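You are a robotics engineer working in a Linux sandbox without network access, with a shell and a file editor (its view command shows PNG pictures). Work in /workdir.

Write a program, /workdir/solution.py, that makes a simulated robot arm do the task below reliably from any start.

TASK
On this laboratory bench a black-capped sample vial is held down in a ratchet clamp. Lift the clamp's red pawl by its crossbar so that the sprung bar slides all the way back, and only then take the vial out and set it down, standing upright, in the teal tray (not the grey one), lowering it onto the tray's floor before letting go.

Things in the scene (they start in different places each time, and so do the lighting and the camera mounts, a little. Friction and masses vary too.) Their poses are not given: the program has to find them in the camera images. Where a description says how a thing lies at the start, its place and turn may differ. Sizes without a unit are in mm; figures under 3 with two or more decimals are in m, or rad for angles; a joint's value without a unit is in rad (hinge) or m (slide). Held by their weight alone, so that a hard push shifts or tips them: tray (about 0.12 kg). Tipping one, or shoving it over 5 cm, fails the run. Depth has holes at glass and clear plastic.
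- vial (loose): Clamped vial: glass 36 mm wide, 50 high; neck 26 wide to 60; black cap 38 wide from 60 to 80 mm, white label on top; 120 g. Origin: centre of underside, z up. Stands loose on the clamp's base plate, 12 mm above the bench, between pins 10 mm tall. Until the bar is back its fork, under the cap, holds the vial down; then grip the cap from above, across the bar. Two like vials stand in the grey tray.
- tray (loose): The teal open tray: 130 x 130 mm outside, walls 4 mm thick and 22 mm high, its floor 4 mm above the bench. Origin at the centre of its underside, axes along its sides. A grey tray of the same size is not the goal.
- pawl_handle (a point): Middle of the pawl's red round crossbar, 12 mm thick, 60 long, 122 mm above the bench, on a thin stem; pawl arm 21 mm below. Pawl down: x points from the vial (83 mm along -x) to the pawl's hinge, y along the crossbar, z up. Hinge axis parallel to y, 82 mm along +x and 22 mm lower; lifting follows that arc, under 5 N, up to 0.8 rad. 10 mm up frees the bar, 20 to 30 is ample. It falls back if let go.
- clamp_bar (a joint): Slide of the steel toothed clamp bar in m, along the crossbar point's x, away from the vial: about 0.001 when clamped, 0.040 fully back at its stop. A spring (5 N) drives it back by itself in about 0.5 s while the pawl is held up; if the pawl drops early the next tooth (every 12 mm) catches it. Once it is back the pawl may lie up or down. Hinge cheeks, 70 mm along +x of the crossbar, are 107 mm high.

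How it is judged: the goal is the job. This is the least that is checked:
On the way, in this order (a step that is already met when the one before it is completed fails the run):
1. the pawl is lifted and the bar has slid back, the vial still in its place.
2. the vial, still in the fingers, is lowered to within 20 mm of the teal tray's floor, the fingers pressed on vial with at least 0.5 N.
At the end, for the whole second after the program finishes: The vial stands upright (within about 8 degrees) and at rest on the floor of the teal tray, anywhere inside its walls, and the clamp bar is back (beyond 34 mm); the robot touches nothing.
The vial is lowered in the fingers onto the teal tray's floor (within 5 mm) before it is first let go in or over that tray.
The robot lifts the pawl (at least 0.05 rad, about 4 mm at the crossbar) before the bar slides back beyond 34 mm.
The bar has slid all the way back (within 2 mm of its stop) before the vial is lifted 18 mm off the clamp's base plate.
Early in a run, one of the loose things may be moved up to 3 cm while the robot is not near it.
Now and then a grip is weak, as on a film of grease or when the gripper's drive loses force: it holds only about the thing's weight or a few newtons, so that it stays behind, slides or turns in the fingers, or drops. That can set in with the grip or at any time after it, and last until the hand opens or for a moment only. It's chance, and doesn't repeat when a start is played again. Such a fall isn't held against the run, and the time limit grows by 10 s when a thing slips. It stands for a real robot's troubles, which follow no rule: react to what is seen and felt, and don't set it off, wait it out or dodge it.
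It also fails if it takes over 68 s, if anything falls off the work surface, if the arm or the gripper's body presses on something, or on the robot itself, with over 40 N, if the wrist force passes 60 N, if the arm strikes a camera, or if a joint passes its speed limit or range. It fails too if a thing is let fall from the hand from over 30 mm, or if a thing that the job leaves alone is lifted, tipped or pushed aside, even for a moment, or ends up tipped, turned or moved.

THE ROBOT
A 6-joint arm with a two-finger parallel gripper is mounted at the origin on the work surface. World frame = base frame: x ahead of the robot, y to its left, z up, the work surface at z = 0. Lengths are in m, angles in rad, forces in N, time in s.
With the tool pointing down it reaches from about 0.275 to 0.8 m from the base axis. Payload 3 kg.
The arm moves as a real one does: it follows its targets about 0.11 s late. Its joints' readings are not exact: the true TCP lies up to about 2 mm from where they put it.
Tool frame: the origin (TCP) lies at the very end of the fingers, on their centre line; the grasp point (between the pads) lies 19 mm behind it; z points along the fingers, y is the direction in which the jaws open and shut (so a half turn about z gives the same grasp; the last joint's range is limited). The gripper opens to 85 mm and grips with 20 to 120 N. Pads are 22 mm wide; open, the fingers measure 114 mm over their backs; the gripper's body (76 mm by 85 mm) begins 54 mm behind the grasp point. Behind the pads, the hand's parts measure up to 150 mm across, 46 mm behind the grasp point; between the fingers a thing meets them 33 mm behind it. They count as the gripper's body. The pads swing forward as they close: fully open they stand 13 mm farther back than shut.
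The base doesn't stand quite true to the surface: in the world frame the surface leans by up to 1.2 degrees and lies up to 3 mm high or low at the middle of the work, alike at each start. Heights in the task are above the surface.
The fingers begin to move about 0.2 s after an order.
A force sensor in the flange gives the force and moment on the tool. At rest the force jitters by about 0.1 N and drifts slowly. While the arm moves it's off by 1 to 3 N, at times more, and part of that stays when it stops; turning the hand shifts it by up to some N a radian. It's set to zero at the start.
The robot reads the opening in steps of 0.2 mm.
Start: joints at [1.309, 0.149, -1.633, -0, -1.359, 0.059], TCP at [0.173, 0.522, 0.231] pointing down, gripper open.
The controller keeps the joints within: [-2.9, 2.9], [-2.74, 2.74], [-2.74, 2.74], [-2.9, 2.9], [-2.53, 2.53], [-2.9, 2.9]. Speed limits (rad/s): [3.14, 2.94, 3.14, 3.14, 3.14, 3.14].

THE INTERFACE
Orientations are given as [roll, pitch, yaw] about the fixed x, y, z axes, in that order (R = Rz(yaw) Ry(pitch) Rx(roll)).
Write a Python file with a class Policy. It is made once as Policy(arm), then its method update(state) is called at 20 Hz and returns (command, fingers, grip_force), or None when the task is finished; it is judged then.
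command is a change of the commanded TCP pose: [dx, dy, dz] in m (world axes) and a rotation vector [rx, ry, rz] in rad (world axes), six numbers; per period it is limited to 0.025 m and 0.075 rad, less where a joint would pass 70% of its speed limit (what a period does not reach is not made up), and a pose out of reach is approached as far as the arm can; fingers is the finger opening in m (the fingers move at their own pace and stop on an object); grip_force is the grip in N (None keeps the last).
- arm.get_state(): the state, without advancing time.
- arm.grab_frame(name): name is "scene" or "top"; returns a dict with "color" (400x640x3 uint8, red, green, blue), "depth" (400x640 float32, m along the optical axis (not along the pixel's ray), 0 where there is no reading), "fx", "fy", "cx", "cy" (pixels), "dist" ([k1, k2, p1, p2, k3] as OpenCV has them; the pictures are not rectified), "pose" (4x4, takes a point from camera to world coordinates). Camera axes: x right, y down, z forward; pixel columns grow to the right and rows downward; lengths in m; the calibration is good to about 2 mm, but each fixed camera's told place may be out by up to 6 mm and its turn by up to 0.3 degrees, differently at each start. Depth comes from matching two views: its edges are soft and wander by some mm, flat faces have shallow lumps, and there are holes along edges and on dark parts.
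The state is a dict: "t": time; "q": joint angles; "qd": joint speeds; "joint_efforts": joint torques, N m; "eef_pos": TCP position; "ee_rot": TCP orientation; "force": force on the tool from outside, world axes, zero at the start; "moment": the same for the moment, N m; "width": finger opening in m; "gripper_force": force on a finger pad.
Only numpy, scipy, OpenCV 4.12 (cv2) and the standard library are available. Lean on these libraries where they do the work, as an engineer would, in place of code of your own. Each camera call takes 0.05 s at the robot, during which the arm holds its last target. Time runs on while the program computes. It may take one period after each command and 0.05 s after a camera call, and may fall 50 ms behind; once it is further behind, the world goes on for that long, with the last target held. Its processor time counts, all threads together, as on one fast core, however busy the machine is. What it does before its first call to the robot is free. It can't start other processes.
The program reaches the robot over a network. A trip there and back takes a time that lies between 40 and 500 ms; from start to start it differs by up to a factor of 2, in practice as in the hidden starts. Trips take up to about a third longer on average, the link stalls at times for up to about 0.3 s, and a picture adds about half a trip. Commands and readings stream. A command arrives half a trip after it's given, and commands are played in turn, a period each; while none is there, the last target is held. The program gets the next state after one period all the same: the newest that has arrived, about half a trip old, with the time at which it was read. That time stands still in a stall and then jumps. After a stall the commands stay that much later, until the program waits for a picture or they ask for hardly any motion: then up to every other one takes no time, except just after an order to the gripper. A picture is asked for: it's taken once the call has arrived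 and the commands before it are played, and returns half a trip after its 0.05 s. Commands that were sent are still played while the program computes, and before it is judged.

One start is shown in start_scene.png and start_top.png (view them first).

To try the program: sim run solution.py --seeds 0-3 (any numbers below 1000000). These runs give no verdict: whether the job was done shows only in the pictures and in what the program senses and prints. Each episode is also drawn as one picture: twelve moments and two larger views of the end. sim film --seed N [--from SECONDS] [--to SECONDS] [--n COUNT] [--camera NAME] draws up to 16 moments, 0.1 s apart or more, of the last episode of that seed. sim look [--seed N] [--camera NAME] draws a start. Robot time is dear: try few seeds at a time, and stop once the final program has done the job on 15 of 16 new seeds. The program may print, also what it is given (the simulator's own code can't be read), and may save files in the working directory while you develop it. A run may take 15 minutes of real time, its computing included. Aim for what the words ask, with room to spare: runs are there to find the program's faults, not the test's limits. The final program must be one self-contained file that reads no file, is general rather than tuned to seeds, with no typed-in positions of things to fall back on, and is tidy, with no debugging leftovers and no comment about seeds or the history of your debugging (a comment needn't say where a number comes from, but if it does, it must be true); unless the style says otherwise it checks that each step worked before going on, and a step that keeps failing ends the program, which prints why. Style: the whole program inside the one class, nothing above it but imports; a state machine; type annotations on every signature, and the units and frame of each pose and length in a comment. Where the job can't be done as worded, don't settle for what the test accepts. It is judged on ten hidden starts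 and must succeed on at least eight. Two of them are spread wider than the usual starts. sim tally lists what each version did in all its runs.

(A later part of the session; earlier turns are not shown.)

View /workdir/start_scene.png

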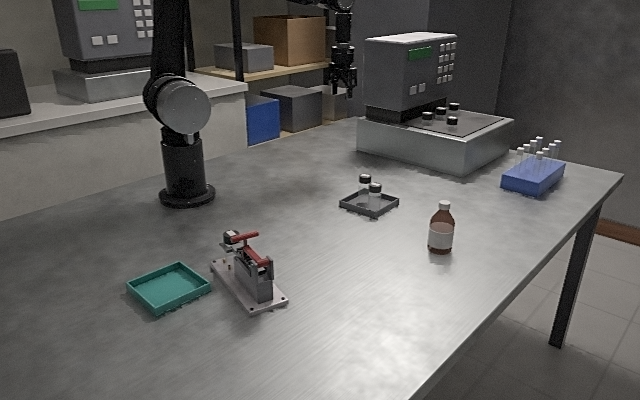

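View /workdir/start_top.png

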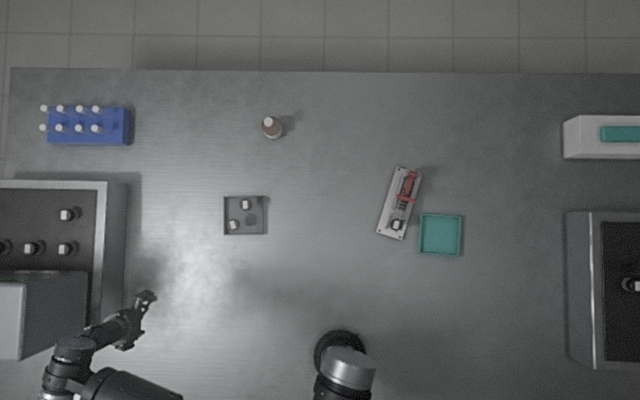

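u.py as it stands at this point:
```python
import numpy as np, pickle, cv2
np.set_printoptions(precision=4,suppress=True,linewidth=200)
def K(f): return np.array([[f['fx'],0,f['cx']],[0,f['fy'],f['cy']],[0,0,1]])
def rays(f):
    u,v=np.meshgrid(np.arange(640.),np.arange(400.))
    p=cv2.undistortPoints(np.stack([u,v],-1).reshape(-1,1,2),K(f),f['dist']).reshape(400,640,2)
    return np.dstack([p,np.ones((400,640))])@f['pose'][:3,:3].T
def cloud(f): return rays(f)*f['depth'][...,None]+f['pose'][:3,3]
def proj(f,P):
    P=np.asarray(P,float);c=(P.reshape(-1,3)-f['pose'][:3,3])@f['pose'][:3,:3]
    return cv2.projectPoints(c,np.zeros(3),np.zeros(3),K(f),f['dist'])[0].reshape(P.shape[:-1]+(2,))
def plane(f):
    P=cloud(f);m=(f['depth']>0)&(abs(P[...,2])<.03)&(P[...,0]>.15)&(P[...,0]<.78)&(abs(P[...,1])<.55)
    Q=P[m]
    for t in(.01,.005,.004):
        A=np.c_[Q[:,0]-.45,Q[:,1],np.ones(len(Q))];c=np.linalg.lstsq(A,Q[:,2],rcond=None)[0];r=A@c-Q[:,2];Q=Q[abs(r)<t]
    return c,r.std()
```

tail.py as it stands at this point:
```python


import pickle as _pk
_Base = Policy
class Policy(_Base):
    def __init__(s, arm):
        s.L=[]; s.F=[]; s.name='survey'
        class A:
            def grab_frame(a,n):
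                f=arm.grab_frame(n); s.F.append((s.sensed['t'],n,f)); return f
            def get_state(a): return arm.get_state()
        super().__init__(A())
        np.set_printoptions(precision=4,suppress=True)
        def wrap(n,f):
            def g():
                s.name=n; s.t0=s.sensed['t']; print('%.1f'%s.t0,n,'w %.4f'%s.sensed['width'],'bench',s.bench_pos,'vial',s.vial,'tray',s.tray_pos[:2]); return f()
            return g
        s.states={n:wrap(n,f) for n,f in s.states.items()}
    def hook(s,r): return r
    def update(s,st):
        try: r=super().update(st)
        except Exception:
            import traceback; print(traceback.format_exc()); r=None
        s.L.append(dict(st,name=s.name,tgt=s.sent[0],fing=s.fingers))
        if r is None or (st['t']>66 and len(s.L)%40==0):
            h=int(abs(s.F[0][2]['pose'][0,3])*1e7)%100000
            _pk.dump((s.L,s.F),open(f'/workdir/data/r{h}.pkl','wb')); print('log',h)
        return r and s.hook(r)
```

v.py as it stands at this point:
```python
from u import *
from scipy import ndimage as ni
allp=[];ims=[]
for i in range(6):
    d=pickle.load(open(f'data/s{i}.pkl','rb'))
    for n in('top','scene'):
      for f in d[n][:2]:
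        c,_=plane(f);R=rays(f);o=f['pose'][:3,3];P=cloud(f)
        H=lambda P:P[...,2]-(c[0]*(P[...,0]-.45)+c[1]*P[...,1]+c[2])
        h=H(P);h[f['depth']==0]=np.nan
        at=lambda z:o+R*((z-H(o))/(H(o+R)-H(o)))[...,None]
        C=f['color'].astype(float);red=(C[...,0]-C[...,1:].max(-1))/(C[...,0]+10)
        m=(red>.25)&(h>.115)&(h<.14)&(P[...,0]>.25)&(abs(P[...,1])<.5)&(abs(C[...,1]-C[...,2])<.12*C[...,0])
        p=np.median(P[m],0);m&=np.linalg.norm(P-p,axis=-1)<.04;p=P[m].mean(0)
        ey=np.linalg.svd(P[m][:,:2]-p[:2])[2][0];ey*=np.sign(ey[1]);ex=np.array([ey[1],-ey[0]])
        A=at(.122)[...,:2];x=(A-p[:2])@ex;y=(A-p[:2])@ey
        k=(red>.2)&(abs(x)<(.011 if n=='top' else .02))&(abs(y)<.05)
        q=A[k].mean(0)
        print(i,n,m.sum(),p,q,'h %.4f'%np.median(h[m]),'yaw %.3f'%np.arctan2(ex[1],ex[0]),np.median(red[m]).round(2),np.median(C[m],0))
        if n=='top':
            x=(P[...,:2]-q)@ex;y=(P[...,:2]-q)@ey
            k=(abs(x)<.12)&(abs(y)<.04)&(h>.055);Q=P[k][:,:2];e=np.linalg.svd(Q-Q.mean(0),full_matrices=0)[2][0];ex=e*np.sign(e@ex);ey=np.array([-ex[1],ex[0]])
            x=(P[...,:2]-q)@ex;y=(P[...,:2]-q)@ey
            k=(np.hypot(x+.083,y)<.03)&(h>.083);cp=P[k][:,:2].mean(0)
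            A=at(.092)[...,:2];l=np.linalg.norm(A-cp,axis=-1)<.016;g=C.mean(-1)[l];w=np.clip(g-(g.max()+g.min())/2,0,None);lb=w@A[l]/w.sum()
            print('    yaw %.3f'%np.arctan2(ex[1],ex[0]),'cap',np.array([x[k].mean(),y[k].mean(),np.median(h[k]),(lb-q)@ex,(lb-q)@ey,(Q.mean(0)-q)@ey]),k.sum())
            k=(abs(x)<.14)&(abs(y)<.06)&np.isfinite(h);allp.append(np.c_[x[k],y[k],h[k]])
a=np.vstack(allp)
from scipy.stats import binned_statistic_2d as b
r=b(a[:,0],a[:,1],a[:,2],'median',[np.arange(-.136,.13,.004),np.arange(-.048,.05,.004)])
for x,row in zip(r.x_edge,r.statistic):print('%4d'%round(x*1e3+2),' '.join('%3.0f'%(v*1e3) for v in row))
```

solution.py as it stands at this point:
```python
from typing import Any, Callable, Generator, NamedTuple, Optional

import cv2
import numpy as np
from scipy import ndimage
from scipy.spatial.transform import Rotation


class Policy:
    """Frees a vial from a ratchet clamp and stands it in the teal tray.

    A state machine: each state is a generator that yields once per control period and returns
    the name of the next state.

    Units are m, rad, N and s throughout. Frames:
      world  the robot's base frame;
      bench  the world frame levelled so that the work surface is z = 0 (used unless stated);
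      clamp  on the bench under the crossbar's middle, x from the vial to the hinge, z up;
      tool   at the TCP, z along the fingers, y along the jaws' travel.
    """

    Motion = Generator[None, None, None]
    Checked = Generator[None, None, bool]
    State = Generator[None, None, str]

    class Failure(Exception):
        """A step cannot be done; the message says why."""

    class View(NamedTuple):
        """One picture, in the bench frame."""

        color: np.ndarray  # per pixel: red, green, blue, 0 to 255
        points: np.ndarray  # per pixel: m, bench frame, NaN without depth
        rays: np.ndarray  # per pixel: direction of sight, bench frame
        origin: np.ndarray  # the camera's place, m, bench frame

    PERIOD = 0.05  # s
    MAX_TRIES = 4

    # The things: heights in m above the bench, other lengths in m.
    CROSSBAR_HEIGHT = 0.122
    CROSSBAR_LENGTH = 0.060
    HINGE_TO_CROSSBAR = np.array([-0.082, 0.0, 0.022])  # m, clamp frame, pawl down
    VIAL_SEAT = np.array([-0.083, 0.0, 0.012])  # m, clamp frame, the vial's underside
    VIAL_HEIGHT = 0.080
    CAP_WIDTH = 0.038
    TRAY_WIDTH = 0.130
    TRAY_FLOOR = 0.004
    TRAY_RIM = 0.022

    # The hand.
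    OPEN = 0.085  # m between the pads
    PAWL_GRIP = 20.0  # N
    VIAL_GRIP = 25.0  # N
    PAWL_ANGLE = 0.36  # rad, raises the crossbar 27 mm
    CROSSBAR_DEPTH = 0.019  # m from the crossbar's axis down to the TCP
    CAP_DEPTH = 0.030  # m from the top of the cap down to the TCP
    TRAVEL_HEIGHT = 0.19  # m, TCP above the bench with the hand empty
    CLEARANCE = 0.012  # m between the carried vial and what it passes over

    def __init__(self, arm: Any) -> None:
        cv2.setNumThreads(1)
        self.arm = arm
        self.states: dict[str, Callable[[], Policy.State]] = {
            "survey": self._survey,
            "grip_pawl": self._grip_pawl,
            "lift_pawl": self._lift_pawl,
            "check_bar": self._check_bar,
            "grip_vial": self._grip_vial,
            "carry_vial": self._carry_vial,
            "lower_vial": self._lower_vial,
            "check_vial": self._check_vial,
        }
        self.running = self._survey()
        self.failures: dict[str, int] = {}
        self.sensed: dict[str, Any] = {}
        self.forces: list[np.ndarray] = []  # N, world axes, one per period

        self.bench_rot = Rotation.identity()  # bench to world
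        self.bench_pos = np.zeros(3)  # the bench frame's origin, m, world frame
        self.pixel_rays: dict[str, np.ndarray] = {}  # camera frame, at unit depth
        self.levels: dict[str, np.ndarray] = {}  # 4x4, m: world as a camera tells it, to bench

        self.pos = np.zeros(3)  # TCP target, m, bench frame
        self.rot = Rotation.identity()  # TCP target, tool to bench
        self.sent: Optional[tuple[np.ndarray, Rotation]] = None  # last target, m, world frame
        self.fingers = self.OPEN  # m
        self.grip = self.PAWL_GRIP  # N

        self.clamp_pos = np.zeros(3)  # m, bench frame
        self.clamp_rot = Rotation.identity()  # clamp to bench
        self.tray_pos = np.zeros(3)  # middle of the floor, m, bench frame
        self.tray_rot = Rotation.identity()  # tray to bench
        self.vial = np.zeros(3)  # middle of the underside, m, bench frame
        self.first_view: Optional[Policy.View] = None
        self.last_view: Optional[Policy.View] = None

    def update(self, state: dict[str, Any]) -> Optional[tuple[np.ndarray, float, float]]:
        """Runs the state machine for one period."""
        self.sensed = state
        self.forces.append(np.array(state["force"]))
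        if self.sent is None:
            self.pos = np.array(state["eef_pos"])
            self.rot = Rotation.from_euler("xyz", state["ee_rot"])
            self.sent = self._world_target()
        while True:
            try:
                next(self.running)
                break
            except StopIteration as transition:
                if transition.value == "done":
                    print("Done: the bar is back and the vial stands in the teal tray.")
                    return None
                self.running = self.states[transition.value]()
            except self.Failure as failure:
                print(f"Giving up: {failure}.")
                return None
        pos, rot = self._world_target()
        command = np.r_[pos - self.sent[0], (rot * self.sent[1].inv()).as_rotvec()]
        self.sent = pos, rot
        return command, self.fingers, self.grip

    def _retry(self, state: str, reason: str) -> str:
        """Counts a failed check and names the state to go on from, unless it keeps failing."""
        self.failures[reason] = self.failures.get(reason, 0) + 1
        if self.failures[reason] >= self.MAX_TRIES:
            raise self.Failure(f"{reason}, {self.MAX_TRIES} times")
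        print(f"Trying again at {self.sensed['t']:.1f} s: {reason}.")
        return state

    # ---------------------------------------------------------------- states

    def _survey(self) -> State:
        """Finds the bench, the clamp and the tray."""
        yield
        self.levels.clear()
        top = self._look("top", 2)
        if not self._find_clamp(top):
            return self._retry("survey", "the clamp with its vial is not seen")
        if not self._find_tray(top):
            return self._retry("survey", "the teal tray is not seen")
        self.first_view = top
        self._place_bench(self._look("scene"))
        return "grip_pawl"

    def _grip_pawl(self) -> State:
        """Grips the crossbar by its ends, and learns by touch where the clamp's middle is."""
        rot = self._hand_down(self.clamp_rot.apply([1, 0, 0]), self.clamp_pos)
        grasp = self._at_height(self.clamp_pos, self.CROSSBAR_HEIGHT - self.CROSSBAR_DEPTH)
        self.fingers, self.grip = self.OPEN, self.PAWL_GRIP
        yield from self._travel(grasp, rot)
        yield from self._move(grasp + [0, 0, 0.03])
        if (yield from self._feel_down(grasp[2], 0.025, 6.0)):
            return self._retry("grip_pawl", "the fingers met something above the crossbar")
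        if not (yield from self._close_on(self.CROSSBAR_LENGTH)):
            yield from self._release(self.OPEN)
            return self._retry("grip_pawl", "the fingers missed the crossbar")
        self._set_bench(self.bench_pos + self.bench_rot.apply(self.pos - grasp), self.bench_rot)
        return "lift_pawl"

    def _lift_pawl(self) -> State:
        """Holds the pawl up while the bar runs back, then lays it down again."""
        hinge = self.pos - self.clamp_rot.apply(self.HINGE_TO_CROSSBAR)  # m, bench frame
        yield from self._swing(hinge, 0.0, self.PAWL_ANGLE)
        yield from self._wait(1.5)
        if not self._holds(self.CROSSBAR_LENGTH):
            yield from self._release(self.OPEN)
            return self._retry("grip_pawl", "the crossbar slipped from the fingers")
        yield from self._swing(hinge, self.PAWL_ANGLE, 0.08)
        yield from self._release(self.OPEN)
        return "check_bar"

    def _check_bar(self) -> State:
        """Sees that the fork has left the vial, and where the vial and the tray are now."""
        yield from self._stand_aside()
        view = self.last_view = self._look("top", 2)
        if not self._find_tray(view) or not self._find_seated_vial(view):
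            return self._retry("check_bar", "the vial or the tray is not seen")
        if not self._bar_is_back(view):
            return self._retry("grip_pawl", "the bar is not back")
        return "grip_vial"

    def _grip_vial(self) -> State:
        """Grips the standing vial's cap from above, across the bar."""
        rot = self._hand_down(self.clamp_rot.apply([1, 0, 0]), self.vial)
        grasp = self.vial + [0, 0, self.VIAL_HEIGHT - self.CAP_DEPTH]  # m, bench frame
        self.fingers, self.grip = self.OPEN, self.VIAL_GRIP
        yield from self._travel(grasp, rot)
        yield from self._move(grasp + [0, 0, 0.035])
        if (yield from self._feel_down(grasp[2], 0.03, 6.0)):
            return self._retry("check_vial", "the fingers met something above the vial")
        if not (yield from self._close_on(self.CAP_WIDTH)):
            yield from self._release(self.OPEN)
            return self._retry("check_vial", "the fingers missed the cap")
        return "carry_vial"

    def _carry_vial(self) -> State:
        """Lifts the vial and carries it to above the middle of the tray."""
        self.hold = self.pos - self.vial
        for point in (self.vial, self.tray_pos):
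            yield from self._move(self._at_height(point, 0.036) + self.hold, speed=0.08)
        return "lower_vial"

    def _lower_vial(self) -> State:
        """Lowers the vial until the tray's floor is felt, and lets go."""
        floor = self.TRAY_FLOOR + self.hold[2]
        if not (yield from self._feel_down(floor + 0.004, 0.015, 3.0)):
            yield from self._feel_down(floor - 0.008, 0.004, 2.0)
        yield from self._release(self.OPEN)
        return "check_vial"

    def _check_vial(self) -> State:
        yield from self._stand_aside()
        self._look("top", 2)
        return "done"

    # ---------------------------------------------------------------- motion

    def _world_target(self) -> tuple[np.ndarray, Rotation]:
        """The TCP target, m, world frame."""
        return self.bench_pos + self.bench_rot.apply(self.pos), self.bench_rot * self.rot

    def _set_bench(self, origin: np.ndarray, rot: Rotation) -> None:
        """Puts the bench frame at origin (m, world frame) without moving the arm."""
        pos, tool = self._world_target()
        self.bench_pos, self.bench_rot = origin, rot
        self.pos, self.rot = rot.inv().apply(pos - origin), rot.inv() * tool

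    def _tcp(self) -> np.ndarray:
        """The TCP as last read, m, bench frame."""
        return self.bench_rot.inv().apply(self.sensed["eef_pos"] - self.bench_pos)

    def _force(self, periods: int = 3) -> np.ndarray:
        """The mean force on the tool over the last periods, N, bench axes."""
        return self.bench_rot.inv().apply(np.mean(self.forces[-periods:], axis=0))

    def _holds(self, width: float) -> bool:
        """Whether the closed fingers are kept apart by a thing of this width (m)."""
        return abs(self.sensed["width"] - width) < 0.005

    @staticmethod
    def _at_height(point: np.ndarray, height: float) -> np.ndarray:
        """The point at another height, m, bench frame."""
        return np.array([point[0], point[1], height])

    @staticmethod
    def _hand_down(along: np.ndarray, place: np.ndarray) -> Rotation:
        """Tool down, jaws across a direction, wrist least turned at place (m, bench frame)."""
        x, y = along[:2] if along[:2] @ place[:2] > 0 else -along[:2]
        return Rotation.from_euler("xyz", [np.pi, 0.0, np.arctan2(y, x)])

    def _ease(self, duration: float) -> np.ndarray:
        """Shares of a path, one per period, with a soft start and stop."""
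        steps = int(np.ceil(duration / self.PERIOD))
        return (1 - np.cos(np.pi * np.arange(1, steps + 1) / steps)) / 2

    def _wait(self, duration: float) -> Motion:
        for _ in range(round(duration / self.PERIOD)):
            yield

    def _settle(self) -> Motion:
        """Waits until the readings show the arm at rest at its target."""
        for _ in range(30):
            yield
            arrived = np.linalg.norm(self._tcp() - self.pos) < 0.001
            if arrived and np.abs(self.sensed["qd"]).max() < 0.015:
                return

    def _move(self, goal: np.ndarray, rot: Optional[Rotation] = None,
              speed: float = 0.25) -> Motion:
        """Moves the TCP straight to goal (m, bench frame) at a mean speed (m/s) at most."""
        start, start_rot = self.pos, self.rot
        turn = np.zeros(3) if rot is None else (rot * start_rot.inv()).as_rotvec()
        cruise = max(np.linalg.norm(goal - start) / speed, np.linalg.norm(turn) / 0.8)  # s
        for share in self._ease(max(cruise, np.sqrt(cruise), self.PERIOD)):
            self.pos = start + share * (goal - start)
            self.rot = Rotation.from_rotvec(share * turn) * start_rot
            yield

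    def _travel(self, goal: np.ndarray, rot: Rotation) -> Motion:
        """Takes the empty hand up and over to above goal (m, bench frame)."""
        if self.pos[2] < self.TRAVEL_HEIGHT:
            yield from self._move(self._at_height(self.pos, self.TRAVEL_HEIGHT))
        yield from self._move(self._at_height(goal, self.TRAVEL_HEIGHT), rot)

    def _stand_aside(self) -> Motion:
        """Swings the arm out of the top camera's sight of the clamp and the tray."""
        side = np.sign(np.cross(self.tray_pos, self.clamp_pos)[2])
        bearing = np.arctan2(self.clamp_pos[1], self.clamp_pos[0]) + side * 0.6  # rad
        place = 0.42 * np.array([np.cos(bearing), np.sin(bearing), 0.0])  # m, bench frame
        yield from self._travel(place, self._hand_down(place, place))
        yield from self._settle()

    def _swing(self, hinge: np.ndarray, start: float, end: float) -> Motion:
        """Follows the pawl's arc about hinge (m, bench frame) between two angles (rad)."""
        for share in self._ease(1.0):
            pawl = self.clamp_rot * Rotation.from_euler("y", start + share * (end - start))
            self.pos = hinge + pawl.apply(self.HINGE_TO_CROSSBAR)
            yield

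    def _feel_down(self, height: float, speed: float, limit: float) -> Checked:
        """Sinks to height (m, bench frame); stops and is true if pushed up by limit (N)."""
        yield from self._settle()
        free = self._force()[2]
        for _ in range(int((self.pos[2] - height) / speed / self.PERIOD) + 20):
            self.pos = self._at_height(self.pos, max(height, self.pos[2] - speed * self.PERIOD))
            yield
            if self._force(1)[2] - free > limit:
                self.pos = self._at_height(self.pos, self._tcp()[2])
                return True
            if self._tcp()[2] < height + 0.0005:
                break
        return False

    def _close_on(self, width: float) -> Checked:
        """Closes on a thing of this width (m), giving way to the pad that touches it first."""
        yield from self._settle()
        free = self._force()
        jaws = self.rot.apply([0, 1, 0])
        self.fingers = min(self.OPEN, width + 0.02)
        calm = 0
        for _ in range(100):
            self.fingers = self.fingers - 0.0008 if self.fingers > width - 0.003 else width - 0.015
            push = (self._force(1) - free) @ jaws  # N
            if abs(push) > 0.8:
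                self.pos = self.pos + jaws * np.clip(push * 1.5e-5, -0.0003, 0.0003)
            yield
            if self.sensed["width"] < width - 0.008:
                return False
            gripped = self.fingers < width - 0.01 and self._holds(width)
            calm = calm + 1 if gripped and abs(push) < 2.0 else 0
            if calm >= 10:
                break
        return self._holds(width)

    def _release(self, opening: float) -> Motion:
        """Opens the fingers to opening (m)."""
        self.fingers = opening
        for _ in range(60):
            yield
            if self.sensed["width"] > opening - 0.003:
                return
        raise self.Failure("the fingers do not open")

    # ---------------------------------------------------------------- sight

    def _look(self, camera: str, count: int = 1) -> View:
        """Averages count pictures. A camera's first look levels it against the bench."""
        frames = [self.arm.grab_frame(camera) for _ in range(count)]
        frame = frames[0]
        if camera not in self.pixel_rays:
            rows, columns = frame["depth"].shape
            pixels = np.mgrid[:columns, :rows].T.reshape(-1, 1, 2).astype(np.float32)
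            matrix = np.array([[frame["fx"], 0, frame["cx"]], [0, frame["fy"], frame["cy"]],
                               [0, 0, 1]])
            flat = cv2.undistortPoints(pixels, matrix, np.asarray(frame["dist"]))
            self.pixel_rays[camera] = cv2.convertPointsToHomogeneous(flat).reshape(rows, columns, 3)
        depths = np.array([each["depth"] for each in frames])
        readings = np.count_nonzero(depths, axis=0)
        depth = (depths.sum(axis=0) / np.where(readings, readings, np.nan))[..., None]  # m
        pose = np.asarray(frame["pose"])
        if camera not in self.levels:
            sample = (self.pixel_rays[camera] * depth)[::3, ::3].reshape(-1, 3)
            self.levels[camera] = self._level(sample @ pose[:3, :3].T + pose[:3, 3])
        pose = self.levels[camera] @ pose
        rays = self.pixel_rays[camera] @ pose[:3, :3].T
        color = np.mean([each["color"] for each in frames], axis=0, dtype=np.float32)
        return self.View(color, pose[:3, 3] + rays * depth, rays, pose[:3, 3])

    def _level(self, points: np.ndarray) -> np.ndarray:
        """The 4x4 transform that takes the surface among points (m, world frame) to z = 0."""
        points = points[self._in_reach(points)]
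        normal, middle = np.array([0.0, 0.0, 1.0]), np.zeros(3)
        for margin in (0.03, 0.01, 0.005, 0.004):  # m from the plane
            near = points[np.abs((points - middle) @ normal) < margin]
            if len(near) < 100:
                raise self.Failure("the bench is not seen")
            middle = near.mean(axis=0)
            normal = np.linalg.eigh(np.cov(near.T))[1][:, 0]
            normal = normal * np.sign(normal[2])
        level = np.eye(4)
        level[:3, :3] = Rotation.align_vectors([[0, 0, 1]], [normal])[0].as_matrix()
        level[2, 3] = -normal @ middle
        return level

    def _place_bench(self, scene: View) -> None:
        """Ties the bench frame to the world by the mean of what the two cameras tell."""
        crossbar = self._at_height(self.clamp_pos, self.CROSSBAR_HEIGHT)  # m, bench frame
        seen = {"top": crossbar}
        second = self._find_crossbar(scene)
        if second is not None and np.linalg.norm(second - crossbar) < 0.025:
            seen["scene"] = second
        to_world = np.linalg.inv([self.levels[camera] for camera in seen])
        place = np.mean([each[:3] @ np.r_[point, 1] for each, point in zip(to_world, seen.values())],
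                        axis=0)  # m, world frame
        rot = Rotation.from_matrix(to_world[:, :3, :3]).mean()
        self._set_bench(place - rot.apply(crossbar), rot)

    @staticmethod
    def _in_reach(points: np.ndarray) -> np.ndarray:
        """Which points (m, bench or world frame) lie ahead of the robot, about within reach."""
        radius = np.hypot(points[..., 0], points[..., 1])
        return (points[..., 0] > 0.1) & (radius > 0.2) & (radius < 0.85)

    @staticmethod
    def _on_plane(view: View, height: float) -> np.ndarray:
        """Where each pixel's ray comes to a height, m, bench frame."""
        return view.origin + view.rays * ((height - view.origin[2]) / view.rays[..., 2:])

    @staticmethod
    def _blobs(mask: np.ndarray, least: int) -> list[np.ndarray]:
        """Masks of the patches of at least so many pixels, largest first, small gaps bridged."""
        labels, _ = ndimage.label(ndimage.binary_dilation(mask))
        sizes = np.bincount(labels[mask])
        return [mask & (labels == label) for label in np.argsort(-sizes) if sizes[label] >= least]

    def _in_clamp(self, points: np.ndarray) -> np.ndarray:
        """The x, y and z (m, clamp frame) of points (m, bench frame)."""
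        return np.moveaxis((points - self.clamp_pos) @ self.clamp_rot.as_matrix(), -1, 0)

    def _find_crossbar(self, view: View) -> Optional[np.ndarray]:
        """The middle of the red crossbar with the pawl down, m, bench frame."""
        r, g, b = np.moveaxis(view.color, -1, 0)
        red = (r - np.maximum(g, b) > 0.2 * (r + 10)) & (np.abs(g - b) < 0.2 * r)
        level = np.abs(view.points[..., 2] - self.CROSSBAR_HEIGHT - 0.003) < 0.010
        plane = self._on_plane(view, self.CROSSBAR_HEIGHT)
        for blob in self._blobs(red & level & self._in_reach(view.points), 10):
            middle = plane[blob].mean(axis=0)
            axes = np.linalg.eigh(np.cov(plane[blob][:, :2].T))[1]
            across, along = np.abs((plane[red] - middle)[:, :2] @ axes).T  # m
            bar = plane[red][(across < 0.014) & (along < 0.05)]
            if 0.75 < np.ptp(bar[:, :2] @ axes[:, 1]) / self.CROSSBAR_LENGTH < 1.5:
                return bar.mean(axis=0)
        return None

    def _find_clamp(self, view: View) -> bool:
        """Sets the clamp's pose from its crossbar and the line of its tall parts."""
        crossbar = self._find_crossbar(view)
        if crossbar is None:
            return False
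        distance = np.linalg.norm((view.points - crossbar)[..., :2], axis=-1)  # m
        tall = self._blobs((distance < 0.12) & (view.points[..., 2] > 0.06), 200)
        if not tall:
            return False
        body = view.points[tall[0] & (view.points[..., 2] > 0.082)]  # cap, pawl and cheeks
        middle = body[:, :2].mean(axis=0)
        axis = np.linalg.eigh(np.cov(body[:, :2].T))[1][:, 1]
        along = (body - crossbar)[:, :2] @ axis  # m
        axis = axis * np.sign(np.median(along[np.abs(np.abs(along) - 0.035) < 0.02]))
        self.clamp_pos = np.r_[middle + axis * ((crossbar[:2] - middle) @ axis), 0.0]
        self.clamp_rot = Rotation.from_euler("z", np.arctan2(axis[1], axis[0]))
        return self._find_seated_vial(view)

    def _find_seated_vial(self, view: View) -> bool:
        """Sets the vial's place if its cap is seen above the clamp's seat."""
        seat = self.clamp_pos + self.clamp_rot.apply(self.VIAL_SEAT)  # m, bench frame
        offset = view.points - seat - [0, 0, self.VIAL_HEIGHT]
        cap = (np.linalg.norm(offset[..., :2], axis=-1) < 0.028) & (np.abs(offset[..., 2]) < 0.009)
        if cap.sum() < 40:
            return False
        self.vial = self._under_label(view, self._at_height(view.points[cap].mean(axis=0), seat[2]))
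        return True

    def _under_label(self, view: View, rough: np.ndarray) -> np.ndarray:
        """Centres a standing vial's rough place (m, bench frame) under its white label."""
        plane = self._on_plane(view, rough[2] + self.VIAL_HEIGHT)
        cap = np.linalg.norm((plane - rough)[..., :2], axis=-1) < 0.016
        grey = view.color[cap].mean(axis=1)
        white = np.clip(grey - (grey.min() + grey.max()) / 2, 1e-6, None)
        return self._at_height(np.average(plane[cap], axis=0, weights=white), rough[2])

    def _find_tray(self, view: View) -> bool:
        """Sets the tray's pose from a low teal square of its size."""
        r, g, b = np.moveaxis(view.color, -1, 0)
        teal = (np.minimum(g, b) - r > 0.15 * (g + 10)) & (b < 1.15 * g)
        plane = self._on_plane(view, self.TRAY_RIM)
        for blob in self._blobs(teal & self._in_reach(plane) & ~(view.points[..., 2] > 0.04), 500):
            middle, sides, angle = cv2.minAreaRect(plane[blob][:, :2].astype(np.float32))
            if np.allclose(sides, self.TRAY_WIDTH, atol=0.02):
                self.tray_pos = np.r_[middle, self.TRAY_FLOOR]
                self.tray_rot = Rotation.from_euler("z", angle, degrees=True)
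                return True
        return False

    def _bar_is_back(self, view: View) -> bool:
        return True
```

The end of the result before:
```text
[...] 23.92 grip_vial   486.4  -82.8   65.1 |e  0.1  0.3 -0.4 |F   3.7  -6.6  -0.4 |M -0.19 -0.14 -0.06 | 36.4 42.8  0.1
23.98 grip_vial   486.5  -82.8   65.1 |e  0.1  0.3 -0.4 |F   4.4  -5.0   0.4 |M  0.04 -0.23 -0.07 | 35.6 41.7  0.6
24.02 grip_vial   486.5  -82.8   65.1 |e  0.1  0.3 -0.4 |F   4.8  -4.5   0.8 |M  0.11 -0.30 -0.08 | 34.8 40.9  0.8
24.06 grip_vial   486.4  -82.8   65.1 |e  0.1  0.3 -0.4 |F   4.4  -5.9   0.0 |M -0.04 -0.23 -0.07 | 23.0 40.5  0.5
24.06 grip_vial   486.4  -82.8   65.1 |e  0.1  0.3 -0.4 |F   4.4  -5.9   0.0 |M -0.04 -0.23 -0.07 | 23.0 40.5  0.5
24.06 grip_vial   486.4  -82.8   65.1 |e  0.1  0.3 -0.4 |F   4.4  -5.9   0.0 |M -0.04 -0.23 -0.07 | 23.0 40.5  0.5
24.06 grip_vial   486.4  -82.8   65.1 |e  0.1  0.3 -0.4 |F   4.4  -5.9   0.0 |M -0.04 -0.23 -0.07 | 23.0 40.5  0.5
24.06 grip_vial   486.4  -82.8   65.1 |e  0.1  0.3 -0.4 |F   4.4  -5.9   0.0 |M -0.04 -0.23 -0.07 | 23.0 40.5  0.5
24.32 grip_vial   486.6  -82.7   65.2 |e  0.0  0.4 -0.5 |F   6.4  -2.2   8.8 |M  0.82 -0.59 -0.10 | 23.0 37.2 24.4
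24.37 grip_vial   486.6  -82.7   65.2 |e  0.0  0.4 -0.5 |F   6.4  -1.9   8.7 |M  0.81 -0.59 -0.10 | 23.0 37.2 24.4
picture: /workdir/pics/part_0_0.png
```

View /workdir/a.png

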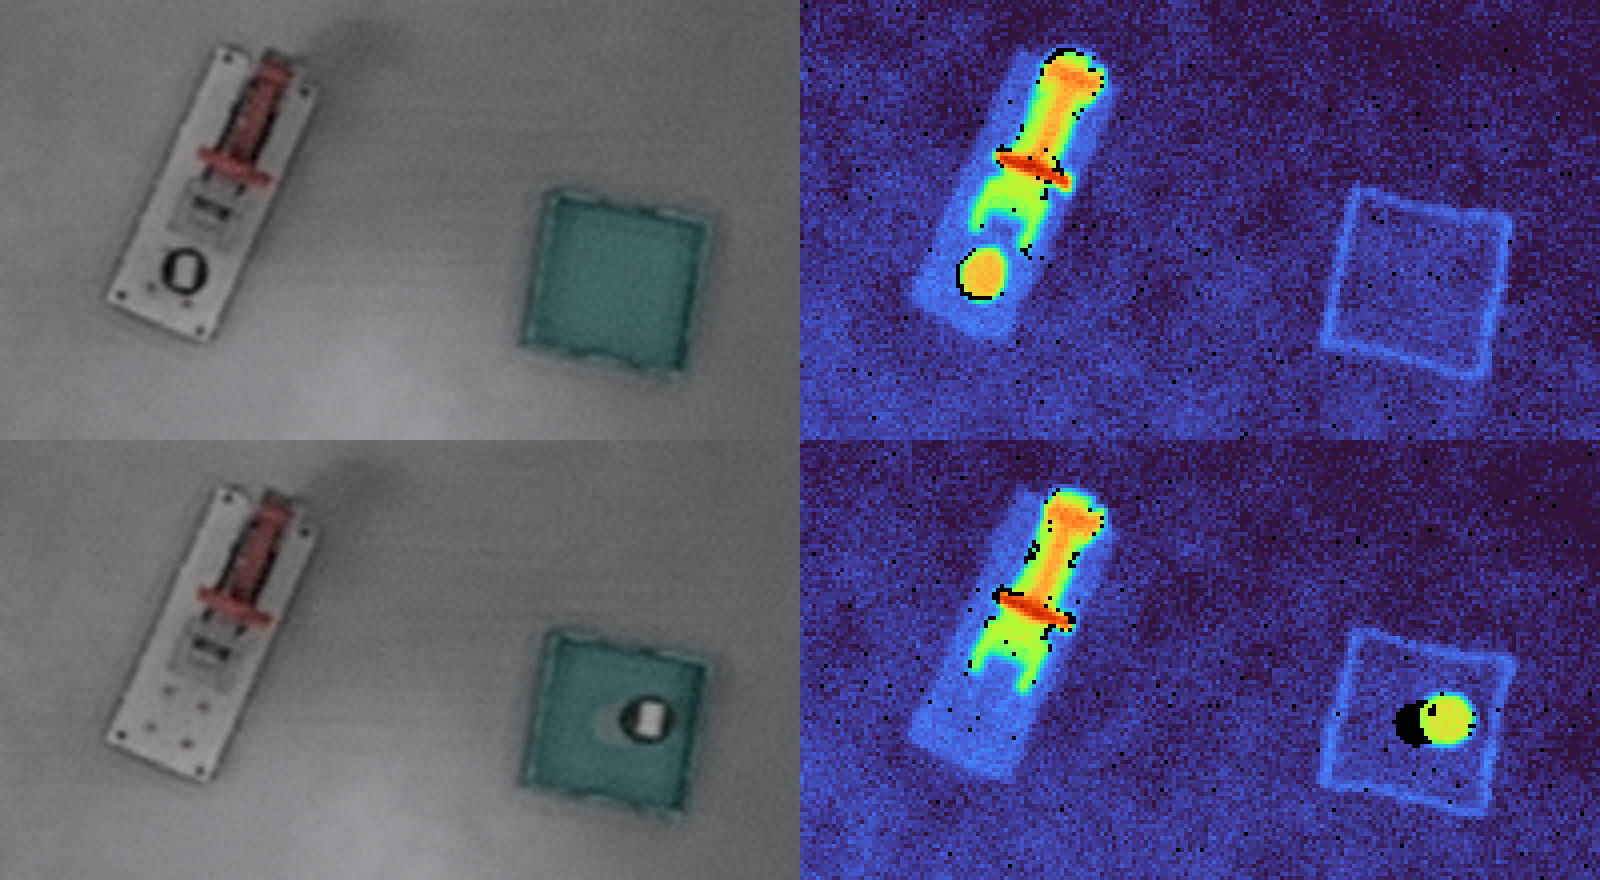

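```bash
cd /workdir; cat > ed.py <<'E'
import re
s=open('solution.py').read()
def rep(a,b):
    global s
    assert s.count(a)==1,(a,s.count(a)); s=s.replace(a,b)
def fn(name,new):
    global s
    m=re.search(r'    def '+name+r'\(.*?(?=\n    def |\n    @|\n    # ---|\Z)',s,re.S); assert m,name
    s=s[:m.start()]+new.strip('\n')+'\n'+s[m.end():]
def save(): open('solution.py','w').write(s)
E
cat > e1.py <<'E'
from ed import *
rep('''            "carry_vial": self._carry_vial,
''','''            "carry_vial": self._carry_vial,
            "grip_fallen_vial": self._grip_fallen_vial,
            "right_vial": self._right_vial,
''')
rep('''    CLEARANCE = 0.012  # m between the carried vial and what it passes over
''','''    # m, TCP above the bench: a vial that has slid to the fingertips still clears pins and rim.
    CARRY_HEIGHT = 0.107
''')
rep('''    VIAL_HEIGHT = 0.080
''','''    FORK_SPAN = (-0.097, -0.051)  # m along the clamp's x, with the bar's slide at zero
    FORK_HEIGHT = 0.070
    VIAL_HEIGHT = 0.080
    CAP_MIDDLE = 0.070  # m above the vial's underside
''')
rep('''        self.first_view: Optional[Policy.View] = None
        self.last_view: Optional[Policy.View] = None
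''','''        self.vial_axis = np.array([0.0, 0.0, 1.0])  # of a fallen vial, to its cap, bench frame
        self.hold = np.zeros(3)  # from the held vial's underside to the TCP, m, bench axes
        self.lowered = False  # whether the fingers set the vial down where it now is
        self.background: Optional[Policy.View] = None  # from the top, vial still in the clamp
''')
rep('''        self.first_view = top
''','''        self.background = top
''')
rep('''        self._set_bench(self.bench_pos + self.bench_rot.apply(self.pos - grasp), self.bench_rot)
''','''        jaws = rot.apply([0, 1, 0])
        error = jaws * ((self._tcp() - grasp) @ jaws)  # m, bench axes
        self._set_bench(self.bench_pos + self.bench_rot.apply(error), self.bench_rot)
''')
fn('_check_bar','''
    def _check_bar(self) -> State:
        """Sees that the fork has left the vial, and where the vial and the tray are now."""
        yield from self._stand_aside([self.clamp_pos, self.vial, self.tray_pos])
        view = self.background = self._look("top", 2)
        if not self._find_tray(view) or not self._find_seated_vial(view):
            return self._retry("check_bar", "the vial or the tray is not seen")
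        if self._bar_slide(view) < 0.033:
            return self._retry("grip_pawl", "the bar is not back")
        return "grip_vial"
''')
fn('_grip_vial','''
    def _grip_vial(self) -> State:
        """Grips the standing vial's cap from above: across the bar, unless beside the clamp."""
        beside = abs(self._in_clamp(self.vial)[1]) > 0.03
        along = self.clamp_rot.apply([0, 1, 0] if beside else [1, 0, 0])
        grasp = self.vial + [0, 0, self.VIAL_HEIGHT - self.CAP_DEPTH]  # m, bench frame
        self.fingers, self.grip, self.lowered = self.CAP_OPEN, self.VIAL_GRIP, False
        if not (yield from self._take(grasp, self._hand_down(along, grasp), self.CAP_WIDTH)):
            return self._retry("check_vial", "the fingers missed the cap")
        self.hold = grasp - self.vial
        return "carry_vial"
''')
rep('''        yield from self._travel(grasp, rot)
        yield from self._move(grasp + [0, 0, 0.03])
        if (yield from self._feel_down(grasp[2], 0.025, 6.0)):
            return self._retry("grip_pawl", "the fingers met something above the crossbar")
        if not (yield from self._close_on(self.CROSSBAR_LENGTH)):
            yield from self._release(self.OPEN)
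            return self._retry("grip_pawl", "the fingers missed the crossbar")
''','''        if not (yield from self._take(grasp, rot, self.CROSSBAR_LENGTH)):
            yield from self._move(self._at_height(self.pos, self.TRAVEL_HEIGHT))
            self.bench_guesses.append(self.bench_guesses.pop(0))
            self._set_bench(self.bench_guesses[0], self.bench_rot)
            return self._retry("grip_pawl", "the fingers missed the crossbar")
''')
rep('''        self.pixel_rays: dict''','''        self.bench_guesses: list[np.ndarray] = []  # for bench_pos, m, world frame, best first
        self.pixel_rays: dict''')
fn('_place_bench','''
    def _place_bench(self, scene: View) -> None:
        """Ties the bench frame to the world by the mean of what the two cameras tell."""
        crossbar = self._at_height(self.clamp_pos, self.CROSSBAR_HEIGHT)  # m, bench frame
        seen = {"top": crossbar}
        second = self._find_crossbar(scene)
        if second is not None and np.linalg.norm(second - crossbar) < 0.03:
            seen["scene"] = second
        to_world = np.linalg.inv([self.levels[camera] for camera in seen])
        rot = Rotation.from_matrix(to_world[:, :3, :3]).mean()
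        origins = [each[:3] @ np.r_[point, 1] - rot.apply(crossbar)
                   for each, point in zip(to_world, seen.values())]  # m, world frame
        self.bench_guesses = [np.mean(origins, axis=0), *origins]
        self._set_bench(self.bench_guesses[0], rot)
''')
rep('''    PAWL_GRIP''' ''' = 20.0''','''    CAP_OPEN = 0.070  # m between the pads, before and after holding the cap
    PAWL_GRIP = 20.0''')
fn('_carry_vial','''
    def _carry_vial(self) -> State:
        """Lifts the vial from between the pins and carries it round the fork to the tray."""
        route = [(self.pos, 0.05)]  # m, bench frame, and m/s
        x, y, _ = self._in_clamp(self.vial)  # m, clamp frame
        side = np.sign(self._in_clamp(self.tray_pos)[1])
        if y * side < 0.055:
            front = min(x, self.VIAL_SEAT[0] - 0.012)  # m along the clamp's x
            for corner in ([front, y, 0.0], [front, side * 0.055, 0.0]):  # m, clamp frame
                route.append((self.clamp_pos + self.clamp_rot.apply(corner), 0.13))
        route.append((self.tray_pos, 0.13))
        for point, speed in route:
            leg = self._move(self._at_height(point, self.CARRY_HEIGHT), speed=speed)
            if not (yield from self._while_holding(leg)):
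                return self._retry("check_vial", "the vial slipped from the fingers")
        return "lower_vial"

    def _grip_fallen_vial(self) -> State:
        """Grips the cap of a vial that lies on its side."""
        rot = self._hand_down(self.vial_axis, self.vial)
        cap = self.vial + self.CAP_MIDDLE * self.vial_axis  # m, bench frame
        grasp = cap + rot.apply([0, 0, self.FALLEN_DEPTH])  # m, bench frame
        self.fingers, self.grip, self.lowered = self.CAP_OPEN, self.VIAL_GRIP, False
        if not (yield from self._take(grasp, rot, self.CAP_WIDTH)):
            return self._retry("check_vial", "the fingers missed the fallen vial")
        return "right_vial"

    def _right_vial(self) -> State:
        """Turns the hand level, coming from the tray's free side, so the vial hangs upright."""
        axis = self.rot.inv().apply(self.vial_axis)  # tool frame
        ahead = np.cross([0, 0, np.cross(self.tray_pos, self.clamp_pos)[2]], self.tray_pos)
        ahead = ahead / np.linalg.norm(ahead)  # round the robot, towards the clamp, bench frame
        level = Rotation.align_vectors([[0, 0, 1], ahead], [axis, [0, 0, 1]])[0]
        self.hold = self.FALLEN_DEPTH * ahead + [0, 0, self.CAP_MIDDLE]
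        above = self._at_height(self.tray_pos + self.hold, self.TRAVEL_HEIGHT)  # m, bench frame
        for leg in (self._travel(above, self._hand_down(above, above)),
                    self._move(above, level),
                    self._move(self._at_height(above, self.CARRY_HEIGHT), speed=0.1)):
            if not (yield from self._while_holding(leg)):
                return self._retry("check_vial", "the vial slipped from the fingers")
        return "lower_vial"
''')
rep('self._hand_down(above, above)','self._hand_down(self.tray_pos, above)')
rep('''    TRAVEL_HEIGHT = 0.19  # m, TCP above the bench with the hand empty''','''    FALLEN_DEPTH = 0.012  # m from a fallen vial's axis down to the TCP
    TRAVEL_HEIGHT = 0.19  # m, TCP above the bench''')
fn('_lower_vial','''
    def _lower_vial(self) -> State:
        """Lowers the vial onto the tray's floor and lets go."""
        if not (yield from self._while_holding(self._touch_down(self.TRAY_FLOOR + self.hold[2]))):
            return self._retry("check_vial", "the vial slipped from the fingers")
        yield from self._release(self.CAP_OPEN)
        self.lowered = True
        return "check_vial"
''')
fn('_check_vial','''
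    def _check_vial(self) -> State:
        """Looks where the vial has ended up: the job is done, or it is picked up again."""
        left_at = self._tcp()  # m, bench frame
        yield from self._stand_aside([left_at, self.tray_pos])
        view = self._look("top", 2)
        if not self._find_tray(view):
            return self._retry("check_vial", "the teal tray is not seen")
        if self._find_seated_vial(view) or self._find_standing_vial(view):
            in_tray = self.tray_rot.inv().apply(self.vial - self.tray_pos)  # m, tray's axes
            if self.lowered and np.all(np.abs(in_tray) < [0.045, 0.045, 0.007]):
                return "done"
            if self.lowered:
                return self._retry("grip_vial", "the vial does not stand on the tray's floor")
            return "grip_vial"
        if self._find_fallen_vial(view):
            return "grip_fallen_vial"
        return self._retry("check_vial", "the vial is not seen")
''')
fn('_hand_down','''
    def _hand_down(along: np.ndarray, place: np.ndarray) -> Rotation:
        """Tool down, square to a direction, wrist least turned at place (m, bench frame)."""
        x, y, z = along if along[:2] @ place[:2] > 0 else -along
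        return Rotation.from_euler("xyz", [np.pi, -np.arctan2(z, np.hypot(x, y)), np.arctan2(y, x)])
''')
rep("Takes the empty hand up","Takes the hand up")
rep("if self.pos[2] < self.TRAVEL_HEIGHT:","if self.pos[2] < self.TRAVEL_HEIGHT - 0.01:")
fn('_stand_aside','''
    def _stand_aside(self, sights: list[np.ndarray]) -> Motion:
        """Swings the arm the shortest way out of the top view of sights (m, bench frame)."""
        radius = 0.40  # m from the base axis
        outline = np.vstack([np.linspace([radius, self.TRAVEL_HEIGHT], [radius, 0.55], 5),
                             np.linspace([radius, 0.55], [0.0, 0.7], 8)])  # radius and height, m
        camera = self.background.origin
        options = []
        for bearing in np.linspace(-1.3, 1.3, 27):
            outward = np.array([np.cos(bearing), np.sin(bearing), 0.0])
            rays = outline @ [outward, [0, 0, 1]] - camera
            hidden = camera - rays * camera[2] / rays[:, 2:]  # m, bench frame
            gap = distance.cdist(hidden[:, :2], np.array(sights)[:, :2]).min()  # m
            options.append((-min(gap, 0.22), np.linalg.norm(radius * outward - self.pos), outward))
        outward = min(options, key=itemgetter(0, 1))[2]
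        yield from self._travel(radius * outward, self._hand_down(outward, outward))
        yield from self._wait(0.1)
''')
rep("from typing","from operator import itemgetter\nfrom typing")
rep("from scipy import ndimage\n","from scipy import ndimage\nfrom scipy.spatial import distance\n")
rep('''        distance = np.linalg.norm((view.points - crossbar)[..., :2], axis=-1)  # m
        tall = self._blobs((distance < 0.12) &''','''        near = np.linalg.norm((view.points - crossbar)[..., :2], axis=-1) < 0.12
        tall = self._blobs(near &''')
fn('_close_on','''
    def _touch_down(self, height: float) -> Motion:
        """Sinks until the held vial stands, which is expected at a TCP height (m, bench frame).

        An early touch, as when the vial has slid in the fingers, is felt again slowly.
        """
        while self.pos[2] > height - 0.004:
            if self.pos[2] > height + 0.005:
                if (yield from self._feel_down(height + 0.003, 0.02, 3.0)):
                    self.pos = self.pos + [0, 0, 0.003]
            if (yield from self._feel_down(self.pos[2] - 0.009, 0.005, 2.5)):
                return

    def _while_holding(self, motion: Motion) -> Checked:
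        """Runs a motion; breaks it off, opens the hand and is false if the vial is lost."""
        for _ in motion:
            yield
            if not self._holds(self.CAP_WIDTH):
                yield from self._release(self.CAP_OPEN)
                return False
        return True

    def _take(self, grasp: np.ndarray, rot: Rotation, width: float) -> Checked:
        """Comes down to grasp (m, bench frame); true if a thing of this width (m) is gripped."""
        opening = self.fingers  # m
        yield from self._travel(grasp, rot)
        yield from self._move(grasp + [0, 0, 0.03], speed=0.15)
        if (yield from self._feel_down(grasp[2], 0.025, 5.0)):
            return False
        if (yield from self._close_on(width)):
            return True
        yield from self._release(opening)
        return False

    def _close_on(self, width: float) -> Checked:
        """Closes slowly on a thing of this width (m), centring on it once a pad touches."""
        yield from self._settle()
        free = self._force()  # N, bench axes
        jaws = self.rot.apply([0, 1, 0])
        self.fingers = width + 0.018
        gripped = 0  # periods
        for _ in range(70):
            self.fingers = self.fingers - 0.0008 if self.fingers > width - 0.003 else width - 0.015
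            push = (self._force(1) - free) @ jaws  # N
            if abs(push) > 2.0:
                slack = max(self.sensed["width"] - width, 0.0)  # m
                offset = (self._tcp() - self.pos) @ jaws + np.sign(push) * slack / 2  # m
                self.pos = self.pos + jaws * np.clip(offset, -0.001, 0.001)
            yield
            if self.sensed["width"] < width - 0.008:
                return False
            gripped = gripped + 1 if self.fingers < width - 0.01 and self._holds(width) else 0
            if gripped >= 12:
                return True
        return False
''')
fn('_bar_is_back','''
    def _bar_slide(self, view: View) -> float:
        """The bar's slide (m) that best explains where the fork's prongs are seen."""
        x, y, _ = self._in_clamp(self._on_plane(view, self.FORK_HEIGHT))  # m, clamp frame
        height = view.points[..., 2]  # m, bench frame
        from_cap = self._on_plane(view, self.vial[2] + self.CAP_MIDDLE) - self.vial  # m
        lanes = ((np.abs(np.abs(y) - 0.02) < 0.004) & (x > -0.11) & (x < -0.008) & (height < 0.08)
                 & (np.linalg.norm(from_cap[..., :2], axis=-1) > 0.021))
        slides = np.arange(0.0, 0.045, 0.001)  # m
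        shifted = x[lanes] - slides[:, None]
        prong = (shifted > self.FORK_SPAN[0]) & (shifted < self.FORK_SPAN[1])
        agreement = np.sum(prong == (height[lanes] > 0.04), axis=1)
        return float(slides[agreement == agreement.max()].mean())

    def _newcomers(self, view: View) -> np.ndarray:
        """Mask of the pixels that stand higher than in the background, the arm left out."""
        height = view.points[..., 2]  # m, bench frame
        before = ndimage.maximum_filter(np.nan_to_num(self.background.points[..., 2]), 3)
        arm = ndimage.maximum_filter(height > 0.15, 9)
        return (height > before + 0.012) & self._in_reach(view.points) & ~arm

    def _find_standing_vial(self, view: View) -> bool:
        """Sets the vial's place if its cap is seen at standing height away from its seat."""
        new = self._newcomers(view) & (np.abs(view.points[..., 2] - 0.088) < 0.016)
        for blob in self._blobs(new, 40):
            cap = view.points[blob]  # m, bench frame
            if np.ptp(cap[:, :2], axis=0).max() < 1.3 * self.CAP_WIDTH:
                underside = np.percentile(cap[:, 2], 65) - self.VIAL_HEIGHT  # m, bench frame
                self.vial = self._under_label(view, self._at_height(cap.mean(axis=0), underside))
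                return True
        return False

    def _find_fallen_vial(self, view: View) -> bool:
        """Sets the pose of a vial on its side: a low cap next to the hole that glass leaves."""
        radius = self.CAP_WIDTH / 2  # m
        holes = ndimage.binary_opening(np.isnan(view.points[..., 2]), np.ones((3, 3)))
        new = self._newcomers(view) & (np.abs(view.points[..., 2] - 0.05) < 0.022)
        for blob in self._blobs(new, 20):
            cap = view.points[blob].mean(axis=0)  # m, bench frame
            cap[2] = np.percentile(view.points[blob][:, 2], 85) - radius
            plane = self._on_plane(view, cap[2])
            glass = self._blobs(holes & (np.linalg.norm(plane - cap, axis=-1) < 0.08), 60)
            if not glass:
                continue
            heading = cap - plane[glass[0]].mean(axis=0)
            heading = heading / np.linalg.norm(heading)
            ground = self.background.points - cap  # m from the cap, bench axes
            back, aside = -ground @ heading, ground @ np.cross([0, 0, 1], heading)  # m
            under = ((back > 0.03) & (back < self.CAP_MIDDLE) & (np.abs(aside) < 0.006)
                     & (ground[..., 2] < 0.01))
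            slopes = (ground[under][:, 2] + radius) / back[under]
            pitch = -np.arctan(np.percentile(slopes, 90)) if under.any() else 0.0  # rad
            self.vial_axis = np.cos(pitch) * heading + [0, 0, np.sin(pitch)]
            self.vial = cap - self.CAP_MIDDLE * self.vial_axis
            return True
        return False
''')
save()
E
python e1.py
cat >> tail.py <<'E'
    def _bar_slide(s,v):
        r=super()._bar_slide(v); print('slide',r); return r
E
cat > off.py <<'E'
from u import *
from solution import Policy
class A:
    def __init__(s,d): s.d={k:list(v) for k,v in d.items() if k!='st'}
    def grab_frame(s,n): return s.d[n].pop(0)
def start(d,st):
    p=Policy(A(d));p.update(st);p.update(st);return p
def load(h):
    L,F=pickle.load(open(f'data/r{h}.pkl','rb'))
    return start({n:[f for t,m,f in F if m==n] for n in('top','scene')},L[0])
if __name__=='__main__':
  for i in range(6):
    d=pickle.load(open(f'data/s{i}.pkl','rb'));p=start(d,d['st'])
    print(i,p.clamp_pos,p._in_clamp(p.vial),p.bench_guesses[1:],p._bar_slide(p.background))
  p=load(65776);v=p.background=p._look('top',2);print(p._bar_slide(v));v=p._look('top',2);print(p._bar_slide(v),p._find_seated_vial(v),p._find_standing_vial(v),p.vial,p._find_tray(v),p.tray_pos,p._find_fallen_vial(v))
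E
python off.py
```

```text
0 [ 0.5667 -0.1096  0.    ] [-0.0836  0.0002  0.012 ] [array([-0.0001,  0.0001,  0.0072]), array([-0.0039, -0.0019,  0.0178])] 0.0025
1 [0.5723 0.207  0.    ] [-0.0831  0.0004  0.012 ] [array([ 0.0003, -0.0002,  0.0067]), array([ 0.004 , -0.009 ,  0.0042])] 0.001
2 [ 0.5212 -0.049   0.    ] [-0.0839 -0.0002  0.012 ] [array([-0.0001,  0.0002,  0.009 ]), array([-0.0088,  0.0013,  0.007 ])] 0.001
3 [0.5682 0.0622 0.    ] [-0.0835 -0.0008  0.012 ] [array([0.0003, 0.0001, 0.0131]), array([-0.002 ,  0.0026,  0.0035])] 0.0
4 [ 0.6752 -0.0036  0.    ] [-0.0826 -0.0006  0.012 ] [array([0.0001, 0.    , 0.0108]), array([-0.0003, -0.0021,  0.0133])] 0.002
5 [ 0.526  -0.0452  0.    ] [-0.0836 -0.0022  0.012 ] [array([-0.    , -0.0002,  0.0075]), array([-0.0014, -0.0046,  0.0073])] 0.002
0.0415
0.042 False True [ 0.4827 -0.4326  0.003 ] True [ 0.4839 -0.4288  0.004 ] False
```

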